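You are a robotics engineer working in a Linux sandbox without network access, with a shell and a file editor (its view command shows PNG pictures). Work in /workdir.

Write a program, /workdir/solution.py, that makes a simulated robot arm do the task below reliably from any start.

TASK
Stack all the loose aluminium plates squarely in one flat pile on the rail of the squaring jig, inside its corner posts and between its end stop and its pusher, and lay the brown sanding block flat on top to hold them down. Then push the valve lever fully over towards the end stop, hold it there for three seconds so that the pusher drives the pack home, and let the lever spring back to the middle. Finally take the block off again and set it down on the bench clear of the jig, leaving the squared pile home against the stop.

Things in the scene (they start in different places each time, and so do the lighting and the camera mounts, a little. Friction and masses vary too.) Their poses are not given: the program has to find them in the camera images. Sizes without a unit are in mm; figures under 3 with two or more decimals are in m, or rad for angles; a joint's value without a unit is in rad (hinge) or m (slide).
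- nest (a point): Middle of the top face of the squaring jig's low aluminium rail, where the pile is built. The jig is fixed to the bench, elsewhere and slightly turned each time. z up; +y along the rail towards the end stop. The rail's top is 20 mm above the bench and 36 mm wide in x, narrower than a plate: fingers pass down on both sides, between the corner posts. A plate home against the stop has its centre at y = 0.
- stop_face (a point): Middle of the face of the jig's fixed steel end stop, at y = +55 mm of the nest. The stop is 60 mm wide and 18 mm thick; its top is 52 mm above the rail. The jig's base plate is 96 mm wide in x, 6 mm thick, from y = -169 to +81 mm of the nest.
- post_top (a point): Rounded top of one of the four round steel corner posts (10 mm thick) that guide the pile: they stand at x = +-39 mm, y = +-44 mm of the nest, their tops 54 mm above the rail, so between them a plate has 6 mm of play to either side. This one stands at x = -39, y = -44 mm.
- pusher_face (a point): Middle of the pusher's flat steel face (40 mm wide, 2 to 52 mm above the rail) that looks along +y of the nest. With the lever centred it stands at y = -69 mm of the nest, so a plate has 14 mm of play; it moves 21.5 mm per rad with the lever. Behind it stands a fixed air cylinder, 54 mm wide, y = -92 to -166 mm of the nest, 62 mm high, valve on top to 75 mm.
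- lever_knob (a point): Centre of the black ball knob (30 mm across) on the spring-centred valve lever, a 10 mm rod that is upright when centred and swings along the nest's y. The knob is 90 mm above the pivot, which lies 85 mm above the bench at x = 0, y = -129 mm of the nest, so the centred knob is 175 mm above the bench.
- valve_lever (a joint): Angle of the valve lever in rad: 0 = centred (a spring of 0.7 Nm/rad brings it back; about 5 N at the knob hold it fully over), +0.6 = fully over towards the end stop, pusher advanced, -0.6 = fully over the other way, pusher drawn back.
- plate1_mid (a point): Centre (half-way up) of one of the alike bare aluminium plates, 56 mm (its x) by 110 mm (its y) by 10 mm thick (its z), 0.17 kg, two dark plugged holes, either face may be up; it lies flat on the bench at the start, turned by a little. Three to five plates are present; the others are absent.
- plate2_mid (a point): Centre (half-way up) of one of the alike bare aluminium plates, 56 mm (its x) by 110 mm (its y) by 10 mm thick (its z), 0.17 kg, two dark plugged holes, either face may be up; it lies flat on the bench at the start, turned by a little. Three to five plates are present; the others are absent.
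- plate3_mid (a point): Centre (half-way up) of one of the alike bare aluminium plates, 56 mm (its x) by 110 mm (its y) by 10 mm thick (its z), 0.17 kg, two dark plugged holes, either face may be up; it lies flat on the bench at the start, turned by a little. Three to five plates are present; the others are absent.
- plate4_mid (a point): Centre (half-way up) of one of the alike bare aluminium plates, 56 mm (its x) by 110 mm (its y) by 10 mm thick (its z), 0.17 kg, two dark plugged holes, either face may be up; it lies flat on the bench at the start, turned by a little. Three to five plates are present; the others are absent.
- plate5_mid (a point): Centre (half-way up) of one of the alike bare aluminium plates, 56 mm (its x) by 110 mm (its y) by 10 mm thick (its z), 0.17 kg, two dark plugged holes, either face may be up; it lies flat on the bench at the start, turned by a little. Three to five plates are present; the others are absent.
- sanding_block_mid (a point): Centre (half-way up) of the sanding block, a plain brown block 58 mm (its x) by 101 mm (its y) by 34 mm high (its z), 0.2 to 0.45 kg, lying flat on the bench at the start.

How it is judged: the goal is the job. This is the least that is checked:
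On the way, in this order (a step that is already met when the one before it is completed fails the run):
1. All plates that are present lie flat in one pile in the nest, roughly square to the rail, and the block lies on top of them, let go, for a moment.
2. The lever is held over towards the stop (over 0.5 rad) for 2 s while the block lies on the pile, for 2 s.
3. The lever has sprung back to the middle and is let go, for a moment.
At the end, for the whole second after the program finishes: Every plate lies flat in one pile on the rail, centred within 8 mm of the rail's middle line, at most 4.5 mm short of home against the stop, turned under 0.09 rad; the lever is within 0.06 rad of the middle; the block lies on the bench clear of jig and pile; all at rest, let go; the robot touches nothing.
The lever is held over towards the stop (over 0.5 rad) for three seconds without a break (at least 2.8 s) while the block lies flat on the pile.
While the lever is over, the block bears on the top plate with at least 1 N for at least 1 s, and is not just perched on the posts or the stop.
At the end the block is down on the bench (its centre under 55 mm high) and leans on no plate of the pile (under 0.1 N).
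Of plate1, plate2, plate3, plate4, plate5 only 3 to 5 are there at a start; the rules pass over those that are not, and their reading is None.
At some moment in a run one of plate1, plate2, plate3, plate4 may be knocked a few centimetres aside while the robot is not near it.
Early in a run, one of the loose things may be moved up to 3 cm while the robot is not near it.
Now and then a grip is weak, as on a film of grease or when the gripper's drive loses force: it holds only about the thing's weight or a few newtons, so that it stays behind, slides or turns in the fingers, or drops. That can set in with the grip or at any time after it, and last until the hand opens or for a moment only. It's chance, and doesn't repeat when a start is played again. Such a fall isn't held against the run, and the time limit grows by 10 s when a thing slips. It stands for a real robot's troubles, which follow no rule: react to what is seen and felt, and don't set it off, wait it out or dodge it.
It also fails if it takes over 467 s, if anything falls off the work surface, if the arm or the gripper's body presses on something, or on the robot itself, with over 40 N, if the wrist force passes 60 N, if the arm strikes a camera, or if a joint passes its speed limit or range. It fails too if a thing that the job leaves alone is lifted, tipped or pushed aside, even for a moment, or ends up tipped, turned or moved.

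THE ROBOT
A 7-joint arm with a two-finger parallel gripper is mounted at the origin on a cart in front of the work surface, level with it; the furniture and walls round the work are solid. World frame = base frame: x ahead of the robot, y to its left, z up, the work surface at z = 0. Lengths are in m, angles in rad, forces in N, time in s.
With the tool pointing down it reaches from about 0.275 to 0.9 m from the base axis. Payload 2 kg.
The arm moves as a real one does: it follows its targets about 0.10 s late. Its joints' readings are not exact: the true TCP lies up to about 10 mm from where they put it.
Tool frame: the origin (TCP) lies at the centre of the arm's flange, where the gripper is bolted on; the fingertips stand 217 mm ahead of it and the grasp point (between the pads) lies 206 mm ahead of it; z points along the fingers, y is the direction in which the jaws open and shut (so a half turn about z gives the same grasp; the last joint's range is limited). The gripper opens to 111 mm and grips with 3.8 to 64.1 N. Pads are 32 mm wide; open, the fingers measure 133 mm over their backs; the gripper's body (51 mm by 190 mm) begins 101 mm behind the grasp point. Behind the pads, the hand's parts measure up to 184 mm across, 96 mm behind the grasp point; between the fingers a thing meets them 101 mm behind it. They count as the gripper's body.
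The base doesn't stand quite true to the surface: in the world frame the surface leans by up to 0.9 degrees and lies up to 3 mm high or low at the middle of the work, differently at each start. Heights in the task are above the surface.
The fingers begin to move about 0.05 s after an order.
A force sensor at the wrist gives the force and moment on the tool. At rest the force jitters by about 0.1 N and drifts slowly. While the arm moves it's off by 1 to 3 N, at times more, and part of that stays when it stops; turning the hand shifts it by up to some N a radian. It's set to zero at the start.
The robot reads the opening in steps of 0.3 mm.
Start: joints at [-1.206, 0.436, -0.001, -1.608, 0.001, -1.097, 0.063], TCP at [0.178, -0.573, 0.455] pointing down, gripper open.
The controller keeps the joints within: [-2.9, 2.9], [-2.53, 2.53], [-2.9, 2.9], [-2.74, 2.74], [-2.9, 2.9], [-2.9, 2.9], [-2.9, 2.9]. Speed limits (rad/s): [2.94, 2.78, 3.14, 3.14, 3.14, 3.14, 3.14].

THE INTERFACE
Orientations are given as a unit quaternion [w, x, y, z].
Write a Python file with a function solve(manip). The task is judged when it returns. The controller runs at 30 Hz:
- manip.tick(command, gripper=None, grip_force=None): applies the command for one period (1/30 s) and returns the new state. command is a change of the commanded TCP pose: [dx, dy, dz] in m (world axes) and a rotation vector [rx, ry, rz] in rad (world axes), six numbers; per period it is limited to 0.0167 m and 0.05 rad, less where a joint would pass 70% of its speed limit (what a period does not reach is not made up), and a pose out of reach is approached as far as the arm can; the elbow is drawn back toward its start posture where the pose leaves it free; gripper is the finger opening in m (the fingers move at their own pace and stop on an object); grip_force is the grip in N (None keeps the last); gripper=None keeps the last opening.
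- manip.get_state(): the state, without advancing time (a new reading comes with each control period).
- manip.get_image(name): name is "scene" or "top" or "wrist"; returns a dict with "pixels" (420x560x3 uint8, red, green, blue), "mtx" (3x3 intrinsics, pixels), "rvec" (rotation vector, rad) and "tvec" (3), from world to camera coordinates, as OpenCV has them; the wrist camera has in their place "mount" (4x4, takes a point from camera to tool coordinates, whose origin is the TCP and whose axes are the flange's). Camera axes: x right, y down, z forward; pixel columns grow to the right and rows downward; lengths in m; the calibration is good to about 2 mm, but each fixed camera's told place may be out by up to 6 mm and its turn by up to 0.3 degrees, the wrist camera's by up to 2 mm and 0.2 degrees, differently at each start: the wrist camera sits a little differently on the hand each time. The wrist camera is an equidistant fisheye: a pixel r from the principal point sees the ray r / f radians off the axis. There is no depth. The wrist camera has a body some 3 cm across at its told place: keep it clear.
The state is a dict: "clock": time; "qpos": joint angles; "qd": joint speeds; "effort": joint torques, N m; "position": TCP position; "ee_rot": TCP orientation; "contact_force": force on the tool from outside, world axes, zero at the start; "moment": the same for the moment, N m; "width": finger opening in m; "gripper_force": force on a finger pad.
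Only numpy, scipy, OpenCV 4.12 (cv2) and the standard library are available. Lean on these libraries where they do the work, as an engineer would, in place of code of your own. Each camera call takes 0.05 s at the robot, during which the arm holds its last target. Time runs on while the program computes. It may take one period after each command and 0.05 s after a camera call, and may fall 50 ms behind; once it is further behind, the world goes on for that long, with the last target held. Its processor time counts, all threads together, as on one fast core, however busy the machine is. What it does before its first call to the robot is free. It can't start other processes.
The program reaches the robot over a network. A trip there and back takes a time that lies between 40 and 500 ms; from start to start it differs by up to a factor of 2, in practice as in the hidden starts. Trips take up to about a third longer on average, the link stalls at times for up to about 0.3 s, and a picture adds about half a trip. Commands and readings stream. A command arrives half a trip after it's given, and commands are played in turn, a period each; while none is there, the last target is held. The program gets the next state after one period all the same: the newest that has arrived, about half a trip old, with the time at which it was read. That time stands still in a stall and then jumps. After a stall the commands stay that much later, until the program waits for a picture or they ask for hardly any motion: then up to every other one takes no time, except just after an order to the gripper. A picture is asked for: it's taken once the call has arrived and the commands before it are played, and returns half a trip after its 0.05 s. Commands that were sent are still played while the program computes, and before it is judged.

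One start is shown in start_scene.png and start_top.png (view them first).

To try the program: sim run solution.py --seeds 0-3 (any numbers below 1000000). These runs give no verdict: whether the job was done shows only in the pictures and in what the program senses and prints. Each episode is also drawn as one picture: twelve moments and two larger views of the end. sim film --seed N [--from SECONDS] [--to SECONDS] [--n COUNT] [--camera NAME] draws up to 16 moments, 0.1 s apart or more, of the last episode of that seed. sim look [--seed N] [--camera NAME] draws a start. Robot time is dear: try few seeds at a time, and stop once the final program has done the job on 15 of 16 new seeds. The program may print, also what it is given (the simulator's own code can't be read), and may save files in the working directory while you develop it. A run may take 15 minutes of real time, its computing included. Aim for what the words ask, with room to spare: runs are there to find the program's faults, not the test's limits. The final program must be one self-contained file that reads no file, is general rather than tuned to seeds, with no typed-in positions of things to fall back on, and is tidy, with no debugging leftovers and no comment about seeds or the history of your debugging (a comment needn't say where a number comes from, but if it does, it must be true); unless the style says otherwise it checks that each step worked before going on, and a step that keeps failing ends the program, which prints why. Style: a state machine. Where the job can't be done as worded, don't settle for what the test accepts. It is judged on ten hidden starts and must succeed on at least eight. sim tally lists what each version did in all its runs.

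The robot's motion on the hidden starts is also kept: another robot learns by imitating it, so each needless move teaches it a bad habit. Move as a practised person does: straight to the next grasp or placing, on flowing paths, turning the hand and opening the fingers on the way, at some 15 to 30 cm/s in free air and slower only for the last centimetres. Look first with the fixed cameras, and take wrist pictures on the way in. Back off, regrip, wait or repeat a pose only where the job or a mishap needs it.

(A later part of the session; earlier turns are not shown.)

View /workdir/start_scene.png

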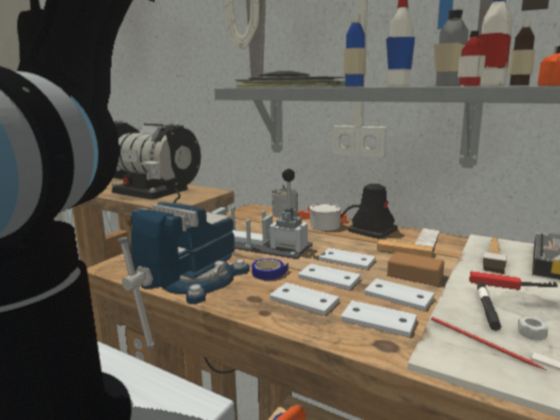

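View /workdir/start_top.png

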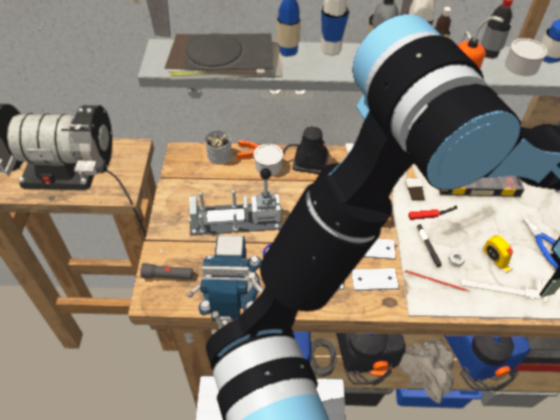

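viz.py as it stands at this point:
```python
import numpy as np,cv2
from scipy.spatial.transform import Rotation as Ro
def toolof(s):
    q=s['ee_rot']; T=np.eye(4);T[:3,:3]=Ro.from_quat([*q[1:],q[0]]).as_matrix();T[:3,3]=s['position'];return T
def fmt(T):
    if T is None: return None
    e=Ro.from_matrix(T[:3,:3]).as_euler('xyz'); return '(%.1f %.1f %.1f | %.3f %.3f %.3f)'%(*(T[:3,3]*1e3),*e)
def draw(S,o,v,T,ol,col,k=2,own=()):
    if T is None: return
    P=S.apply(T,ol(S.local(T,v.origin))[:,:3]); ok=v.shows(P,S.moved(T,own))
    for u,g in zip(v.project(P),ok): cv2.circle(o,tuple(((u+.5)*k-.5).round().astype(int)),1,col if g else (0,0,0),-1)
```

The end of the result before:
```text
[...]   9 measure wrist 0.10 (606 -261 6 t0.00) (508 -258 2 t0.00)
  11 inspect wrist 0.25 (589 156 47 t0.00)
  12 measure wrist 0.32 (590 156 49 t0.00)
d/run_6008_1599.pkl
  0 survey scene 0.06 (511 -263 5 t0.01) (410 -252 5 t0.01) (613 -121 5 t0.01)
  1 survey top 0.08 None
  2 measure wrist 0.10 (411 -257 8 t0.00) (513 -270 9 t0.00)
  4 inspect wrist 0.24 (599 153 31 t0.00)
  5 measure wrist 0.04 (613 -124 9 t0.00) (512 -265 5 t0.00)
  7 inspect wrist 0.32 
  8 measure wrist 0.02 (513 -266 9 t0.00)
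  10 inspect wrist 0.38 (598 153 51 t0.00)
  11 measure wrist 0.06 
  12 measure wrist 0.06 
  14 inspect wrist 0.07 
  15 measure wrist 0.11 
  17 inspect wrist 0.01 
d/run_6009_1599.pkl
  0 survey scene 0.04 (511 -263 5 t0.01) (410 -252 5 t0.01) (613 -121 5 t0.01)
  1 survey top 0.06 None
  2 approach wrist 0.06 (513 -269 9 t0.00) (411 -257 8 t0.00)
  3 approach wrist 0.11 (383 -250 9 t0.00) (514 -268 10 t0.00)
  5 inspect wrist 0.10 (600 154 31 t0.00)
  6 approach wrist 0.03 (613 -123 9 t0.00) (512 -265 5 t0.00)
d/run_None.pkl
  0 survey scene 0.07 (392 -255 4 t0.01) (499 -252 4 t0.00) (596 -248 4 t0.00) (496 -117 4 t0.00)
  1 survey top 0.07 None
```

```bash
cd /workdir; cat > t8.py <<'E'
import pickle,glob,time,sys,solution as S
from viz import *
f0=S.fit
def fit(*a,**k):
    r=f0(*a,**k); print('  ',a[1].__name__,fmt(a[2]),'->',fmt(r.pose),'%.2f %d'%r[1:],S.holes_show(a[0],r.pose)); return r
S.fit=fit
P=pickle.load(open('d/run_None.pkl','rb'))[0]; v=S.View(P[1][1]); print(S.dark_spots(v,.175,.015,.3).round(3)); S.find_jig(v)
out=[]
for f,i in(('5877_1645',4),('6008_1599',7)):
    c,im,s,nm=pickle.load(open('d/run_%s.pkl'%f,'rb'))[0][i]; v=S.View(im,toolof(s),s['width']); print(S.dark_spots(v,.01,.0063,.2).round(3)); S.find_plates(v); out.append(cv2.resize(im['pixels'][:330,150:400,::-1],None,fx=2.5,fy=2.5))
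cv2.imwrite('m.png',np.hstack(out))
E
python3 t8.py
```

View /workdir/m.png

```text
[[ 0.377 -0.5    0.175]
 [ 0.561 -0.47   0.175]
 [ 0.565 -0.418  0.175]
 [ 0.659 -0.414  0.175]
 [ 0.362 -0.358  0.175]
 [ 0.482 -0.343  0.175]
 [ 0.55  -0.343  0.175]
 [ 0.516 -0.286  0.175]
 [ 0.25  -0.245  0.175]
 [ 0.385 -0.215  0.175]
 [ 0.771 -0.095  0.175]
 [ 0.497 -0.08   0.175]
 [ 0.505  0.025  0.175]
 [ 0.572  0.029  0.175]
 [ 0.34   0.074  0.175]
 [ 0.704  0.077  0.175]
 [ 0.67   0.085  0.175]
 [ 0.422  0.1    0.175]
 [ 0.722  0.137  0.175]
 [ 0.411  0.149  0.175]
 [ 0.306  0.261  0.175]
 [ 0.321  0.31   0.175]
 [ 0.449  0.314  0.175]
 [ 0.557  0.314  0.175]
 [ 0.317  0.385  0.175]
 [ 0.662  0.441  0.175]
 [ 0.479  0.49   0.175]
 [ 0.554  0.497  0.175]
 [ 0.752  0.497  0.175]]
   jig_outline (526.7 -221.3 20.0 | 0.000 0.000 -0.350) -> (527.7 -218.7 19.9 | 0.000 -0.000 -0.289) 0.22 59 [0. 0.]
   jig_outline (409.7 -236.0 20.0 | 0.000 0.000 0.600) -> (413.0 -233.2 20.0 | 0.000 0.000 0.563) 0.14 36 [0. 0.]
   jig_outline (520.6 -219.3 20.0 | 0.000 0.000 -0.300) -> (525.4 -218.3 20.0 | -0.000 -0.000 -0.276) 0.26 70 [0. 0.]
[[ 0.778 -0.097  0.01 ]
 [ 0.746 -0.086  0.01 ]
 [ 0.798 -0.078  0.01 ]
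 [ 0.785 -0.057  0.01 ]
 [ 0.844 -0.056  0.01 ]
 [ 0.288 -0.043  0.01 ]
 [ 0.461 -0.032  0.01 ]
 [ 0.746 -0.029  0.01 ]
 [ 0.483 -0.027  0.01 ]
 [ 0.746 -0.01   0.01 ]
 [ 0.6   -0.004  0.01 ]
 [ 0.527  0.003  0.01 ]
 [ 0.559  0.003  0.01 ]
 [ 0.308  0.012  0.01 ]
 [ 0.565  0.025  0.01 ]
 [ 0.485  0.031  0.01 ]
 [ 0.379  0.042  0.01 ]
 [ 0.412  0.047  0.01 ]
 [ 0.34   0.048  0.01 ]
 [ 0.472  0.05   0.01 ]
 [ 0.748  0.058  0.01 ]
 [ 0.333  0.07   0.01 ]
 [ 0.374  0.074  0.01 ]
 [ 0.589  0.074  0.01 ]
 [ 0.748  0.077  0.01 ]
 [ 0.442  0.078  0.01 ]
 [ 0.562  0.078  0.01 ]
 [ 0.541  0.088  0.01 ]
 [ 0.601  0.094  0.01 ]
 [ 0.463  0.1    0.01 ]
 [ 0.62   0.103  0.01 ]
 [ 0.426  0.116  0.01 ]
 [ 0.463  0.116  0.01 ]
 [ 0.581  0.121  0.01 ]
 [ 0.529  0.124  0.01 ]
 [ 0.749  0.149  0.01 ]
 [ 0.47   0.157  0.01 ]
 [ 0.389  0.173  0.01 ]
 [ 0.338  0.176  0.01 ]
 [ 0.401  0.176  0.01 ]
 [ 0.551  0.182  0.01 ]
 [ 0.63   0.182  0.01 ]
 [ 0.288  0.187  0.01 ]
 [ 0.433  0.214  0.01 ]
 [ 0.637  0.215  0.01 ]
 [ 0.308  0.22   0.01 ]
 [ 0.551  0.226  0.01 ]
 [ 0.633  0.24   0.01 ]]
   plate_outline (287.8 224.9 5.0 | 0.000 0.000 0.000) -> (296.4 220.9 17.9 | 0.001 0.002 -0.017) 0.21 32 [0.55 0.6 ]
   plate_outline (287.8 224.9 5.0 | 0.250 0.000 0.000) -> (287.6 230.3 1.5 | 0.369 -0.255 -0.214) 0.21 32 [0.05 0.35]
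   plate_outline (287.8 224.9 5.0 | -0.250 0.000 0.000) -> (286.2 233.1 1.8 | -0.095 -0.123 -0.152) 0.21 32 [0.3  0.05]
   plate_outline (287.8 224.9 5.0 | 0.000 0.250 0.000) -> (303.4 217.3 25.8 | -0.152 0.146 0.116) 0.27 42 [0.6  0.55]
   plate_outline (287.8 224.9 5.0 | 0.000 -0.250 0.000) -> (286.2 231.7 1.6 | 0.059 -0.487 -0.064) 0.39 60 [0.4 0.4]
   plate_outline (835.8 -82.6 5.0 | 0.000 0.000 -1.702) -> (837.4 -80.6 8.7 | -0.000 -0.001 -1.767) 0.40 52 [0.1  0.35]
   plate_outline (835.8 -82.6 5.0 | 0.250 0.000 -1.702) -> (844.8 -83.6 2.3 | 0.214 -0.231 -1.754) 0.42 47 [0.5  0.45]
   plate_outline (835.8 -82.6 5.0 | -0.250 -0.000 -1.702) -> (828.8 -78.1 11.2 | -0.127 -0.210 -1.769) 0.40 61 [0.35 0.  ]
   plate_outline (835.8 -82.6 5.0 | 0.000 0.250 -1.702) -> (846.7 -84.4 -1.0 | 0.092 0.102 -1.720) 0.39 48 [0.3 0.3]
   plate_outline (835.8 -82.6 5.0 | 0.000 -0.250 -1.702) -> (833.8 -78.4 13.7 | 0.094 -0.246 -1.751) 0.46 55 [0.65 0.65]
   plate_outline (558.7 -35.4 5.0 | 0.000 0.000 3.142) -> (559.6 -35.9 19.8 | -0.000 0.000 3.117) 0.26 21 [0.25 0.  ]
   plate_outline (558.7 -35.4 5.0 | 0.250 0.000 3.142) -> (561.1 -23.3 43.0 | 0.394 0.058 -3.112) 0.37 30 [0.3 0. ]
   plate_outline (558.7 -35.4 5.0 | -0.250 0.000 3.142) -> (561.8 -24.8 24.4 | -0.410 -0.091 -3.118) 0.27 22 [0.3 0. ]
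   plate_outline (558.7 -35.4 5.0 | 0.000 0.250 3.142) -> (559.8 -34.2 27.1 | 0.008 0.216 3.092) 0.24 18 [0.25 0.  ]
   plate_outline (558.7 -35.4 5.0 | 0.000 -0.250 3.142) -> (560.4 -25.0 36.4 | -0.017 -0.048 3.078) 0.20 17 [0.1 0. ]
   plate_outline (578.1 97.5 5.0 | 0.000 0.000 -1.309) -> (579.8 94.9 16.8 | 0.000 -0.000 -1.352) 0.19 28 [0.4  0.35]
   plate_outline (578.1 97.5 5.0 | 0.250 0.000 -1.309) -> (578.1 95.2 22.4 | 0.302 -0.347 -1.471) 0.20 31 [0.25 0.3 ]
   plate_outline (578.1 97.5 5.0 | -0.250 0.000 -1.309) -> (577.0 96.0 7.9 | -0.281 0.109 -1.365) 0.18 27 [0.4 0.2]
   plate_outline (578.1 97.5 5.0 | 0.000 0.250 -1.309) -> (577.5 97.9 22.1 | -0.309 0.494 -1.421) 0.17 26 [0.35 0.3 ]
   plate_outline (578.1 97.5 5.0 | 0.000 -0.250 -1.309) -> (578.3 95.5 20.4 | 0.259 -0.343 -1.446) 0.19 29 [0.25 0.25]
[[ 0.781 -0.099  0.01 ]
 [ 0.748 -0.088  0.01 ]
 [ 0.749 -0.056  0.01 ]
 [ 0.848 -0.056  0.01 ]
 [ 0.79  -0.053  0.01 ]
 [ 0.839 -0.042  0.01 ]
 [ 0.749 -0.036  0.01 ]
 [ 0.869 -0.036  0.01 ]
 [ 0.598 -0.034  0.01 ]
 [ 0.376 -0.023  0.01 ]
 [ 0.798 -0.02   0.01 ]
 [ 0.442 -0.015  0.01 ]
 [ 0.749 -0.012  0.01 ]
 [ 0.606 -0.004  0.01 ]
 [ 0.527 -0.001  0.01 ]
 [ 0.566 -0.001  0.01 ]
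 [ 0.442  0.004  0.01 ]
 [ 0.54   0.005  0.01 ]
 [ 0.507  0.008  0.01 ]
 [ 0.749  0.01   0.01 ]
 [ 0.327  0.019  0.01 ]
 [ 0.574  0.022  0.01 ]
 [ 0.458  0.027  0.01 ]
 [ 0.491  0.029  0.01 ]
 [ 0.68   0.029  0.01 ]
 [ 0.371  0.041  0.01 ]
 [ 0.34   0.049  0.01 ]
 [ 0.623  0.055  0.01 ]
 [ 0.749  0.059  0.01 ]
 [ 0.467  0.065  0.01 ]
 [ 0.33   0.07   0.01 ]
 [ 0.37   0.073  0.01 ]
 [ 0.604  0.073  0.01 ]
 [ 0.57   0.078  0.01 ]
 [ 0.751  0.078  0.01 ]
 [ 0.448  0.092  0.01 ]
 [ 0.631  0.098  0.01 ]
 [ 0.461  0.114  0.01 ]
 [ 0.595  0.12   0.01 ]
 [ 0.634  0.126  0.01 ]
 [ 0.855  0.133  0.01 ]
 [ 0.557  0.136  0.01 ]
 [ 0.751  0.142  0.01 ]
 [ 0.818  0.147  0.01 ]
 [ 0.47   0.159  0.01 ]
 [ 0.751  0.164  0.01 ]
 [ 0.529  0.17   0.01 ]
 [ 0.385  0.172  0.01 ]
 [ 0.335  0.175  0.01 ]
 [ 0.563  0.177  0.01 ]
 [ 0.645  0.186  0.01 ]
 [ 0.566  0.199  0.01 ]
 [ 0.606  0.204  0.01 ]
 [ 0.65   0.213  0.01 ]
 [ 0.431  0.216  0.01 ]]
   plate_face (617.0 147.1 31.4 | 0.000 0.000 -0.651) -> (615.8 145.5 42.0 | 0.000 0.000 -0.640) 0.52 40 [1.  0.6]
   plate_face (617.0 147.1 31.4 | 0.250 0.000 -0.651) -> (615.5 145.1 43.4 | -0.039 -0.008 -0.633) 0.45 35 [1.   0.55]
   plate_face (617.0 147.1 31.4 | -0.250 0.000 -0.651) -> (614.6 144.6 43.2 | -0.119 -0.050 -0.607) 0.51 40 [1.  0.6]
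   plate_face (617.0 147.1 31.4 | -0.000 0.250 -0.651) -> (615.3 145.9 42.0 | -0.006 0.122 -0.639) 0.49 38 [1.  0.6]
   plate_face (617.0 147.1 31.4 | 0.000 -0.250 -0.651) -> (615.6 145.0 43.8 | -0.036 -0.018 -0.634) 0.47 36 [1.   0.55]
   plate_face (581.0 152.4 33.2 | 0.000 0.000 0.346) -> (581.0 151.2 39.5 | -0.001 -0.000 0.328) 0.47 36 [1.   0.45]
   plate_face (581.0 152.4 33.2 | 0.250 0.000 0.346) -> (582.2 150.7 43.2 | -0.056 -0.055 0.302) 0.45 35 [1.  0.5]
   plate_face (581.0 152.4 33.2 | -0.250 0.000 0.346) -> (581.8 150.5 41.8 | -0.078 -0.126 0.330) 0.46 35 [1.   0.35]
   plate_face (581.0 152.4 33.2 | -0.000 0.250 0.346) -> (582.1 150.4 41.6 | -0.099 -0.051 0.307) 0.47 36 [1.  0.6]
   plate_face (581.0 152.4 33.2 | 0.000 -0.250 0.346) -> (581.9 150.5 44.0 | -0.057 -0.134 0.325) 0.42 32 [1.   0.45]
   plate_outline (555.6 42.6 14.3 | 0.000 0.000 -0.392) -> (556.2 42.7 15.9 | 0.000 -0.000 -0.394) 0.23 34 [0.4 0.7]
   plate_outline (555.6 42.6 14.3 | 0.250 0.000 -0.392) -> (558.2 46.3 19.8 | 0.320 -0.118 -0.453) 0.21 33 [0.3 0.7]
   plate_outline (555.6 42.6 14.3 | -0.250 0.000 -0.392) -> (555.3 43.4 18.7 | 0.042 0.157 -0.398) 0.23 36 [0.5 0.7]
   plate_outline (555.6 42.6 14.3 | 0.000 0.250 -0.392) -> (554.4 44.2 21.3 | 0.064 0.527 -0.375) 0.21 32 [0.7 0.7]
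   plate_outline (555.6 42.6 14.3 | 0.000 -0.250 -0.392) -> (557.0 44.0 25.5 | 0.127 -0.109 -0.424) 0.22 34 [0.45 0.7 ]
   plate_face (600.9 100.8 23.7 | 0.000 0.000 -0.923) -> (600.8 100.7 21.3 | -0.001 -0.000 -0.929) 0.29 24 [0.6  0.55]
   plate_face (600.9 100.8 23.7 | 0.250 0.000 -0.923) -> (600.7 100.5 23.8 | -0.102 -0.028 -0.916) 0.32 27 [0.7  0.65]
   plate_face (600.9 100.8 23.7 | -0.250 0.000 -0.923) -> (600.3 100.6 25.6 | -0.193 0.072 -0.935) 0.36 30 [0.75 0.7 ]
   plate_face (600.9 100.8 23.7 | 0.000 0.250 -0.923) -> (599.9 101.5 21.5 | -0.110 0.203 -0.939) 0.35 29 [0.65 0.75]
   plate_face (600.9 100.8 23.7 | 0.000 -0.250 -0.923) -> (601.1 100.2 27.6 | -0.126 -0.177 -0.893) 0.36 30 [0.7 0.5]
   plate_outline (612.3 217.9 5.0 | 0.000 0.000 1.440) -> (610.0 212.5 13.0 | 0.001 -0.000 1.324) 0.12 17 [0.35 0.4 ]
   plate_outline (612.3 217.9 5.0 | 0.250 0.000 1.440) -> (609.9 218.1 7.3 | 0.199 -0.034 1.434) 0.16 22 [0.3  0.35]
   plate_outline (612.3 217.9 5.0 | -0.250 0.000 1.440) -> (614.7 215.3 15.3 | -0.167 0.135 1.449) 0.21 30 [0.55 0.1 ]
   plate_outline (612.3 217.9 5.0 | -0.000 0.250 1.440) -> (610.1 218.9 3.8 | -0.001 0.347 1.424) 0.15 20 [0.3  0.25]
   plate_outline (612.3 217.9 5.0 | 0.000 -0.250 1.440) -> (610.8 214.6 18.7 | -0.015 -0.281 1.422) 0.22 28 [0.25 0.4 ]
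   plate_outline (594.3 107.8 5.0 | 0.000 0.000 1.309) -> (596.3 106.1 -5.1 | 0.000 -0.000 1.395) 0.17 25 [0.45 0.2 ]
   plate_outline (594.3 107.8 5.0 | 0.250 0.000 1.309) -> (595.4 108.3 -7.0 | 0.396 -0.266 1.287) 0.21 32 [0.5  0.15]
   plate_outline (594.3 107.8 5.0 | -0.250 0.000 1.309) -> (594.6 108.1 -18.6 | 0.069 -0.209 1.384) 0.25 38 [0.45 0.2 ]
   plate_outline (594.3 107.8 5.0 | 0.000 0.250 1.309) -> (596.3 104.4 -2.1 | 0.166 0.346 1.463) 0.21 32 [0.4 0.2]
   plate_outline (594.3 107.8 5.0 | 0.000 -0.250 1.309) -> (594.6 108.2 -17.5 | 0.145 -0.290 1.368) 0.25 38 [0.45 0.15]
```

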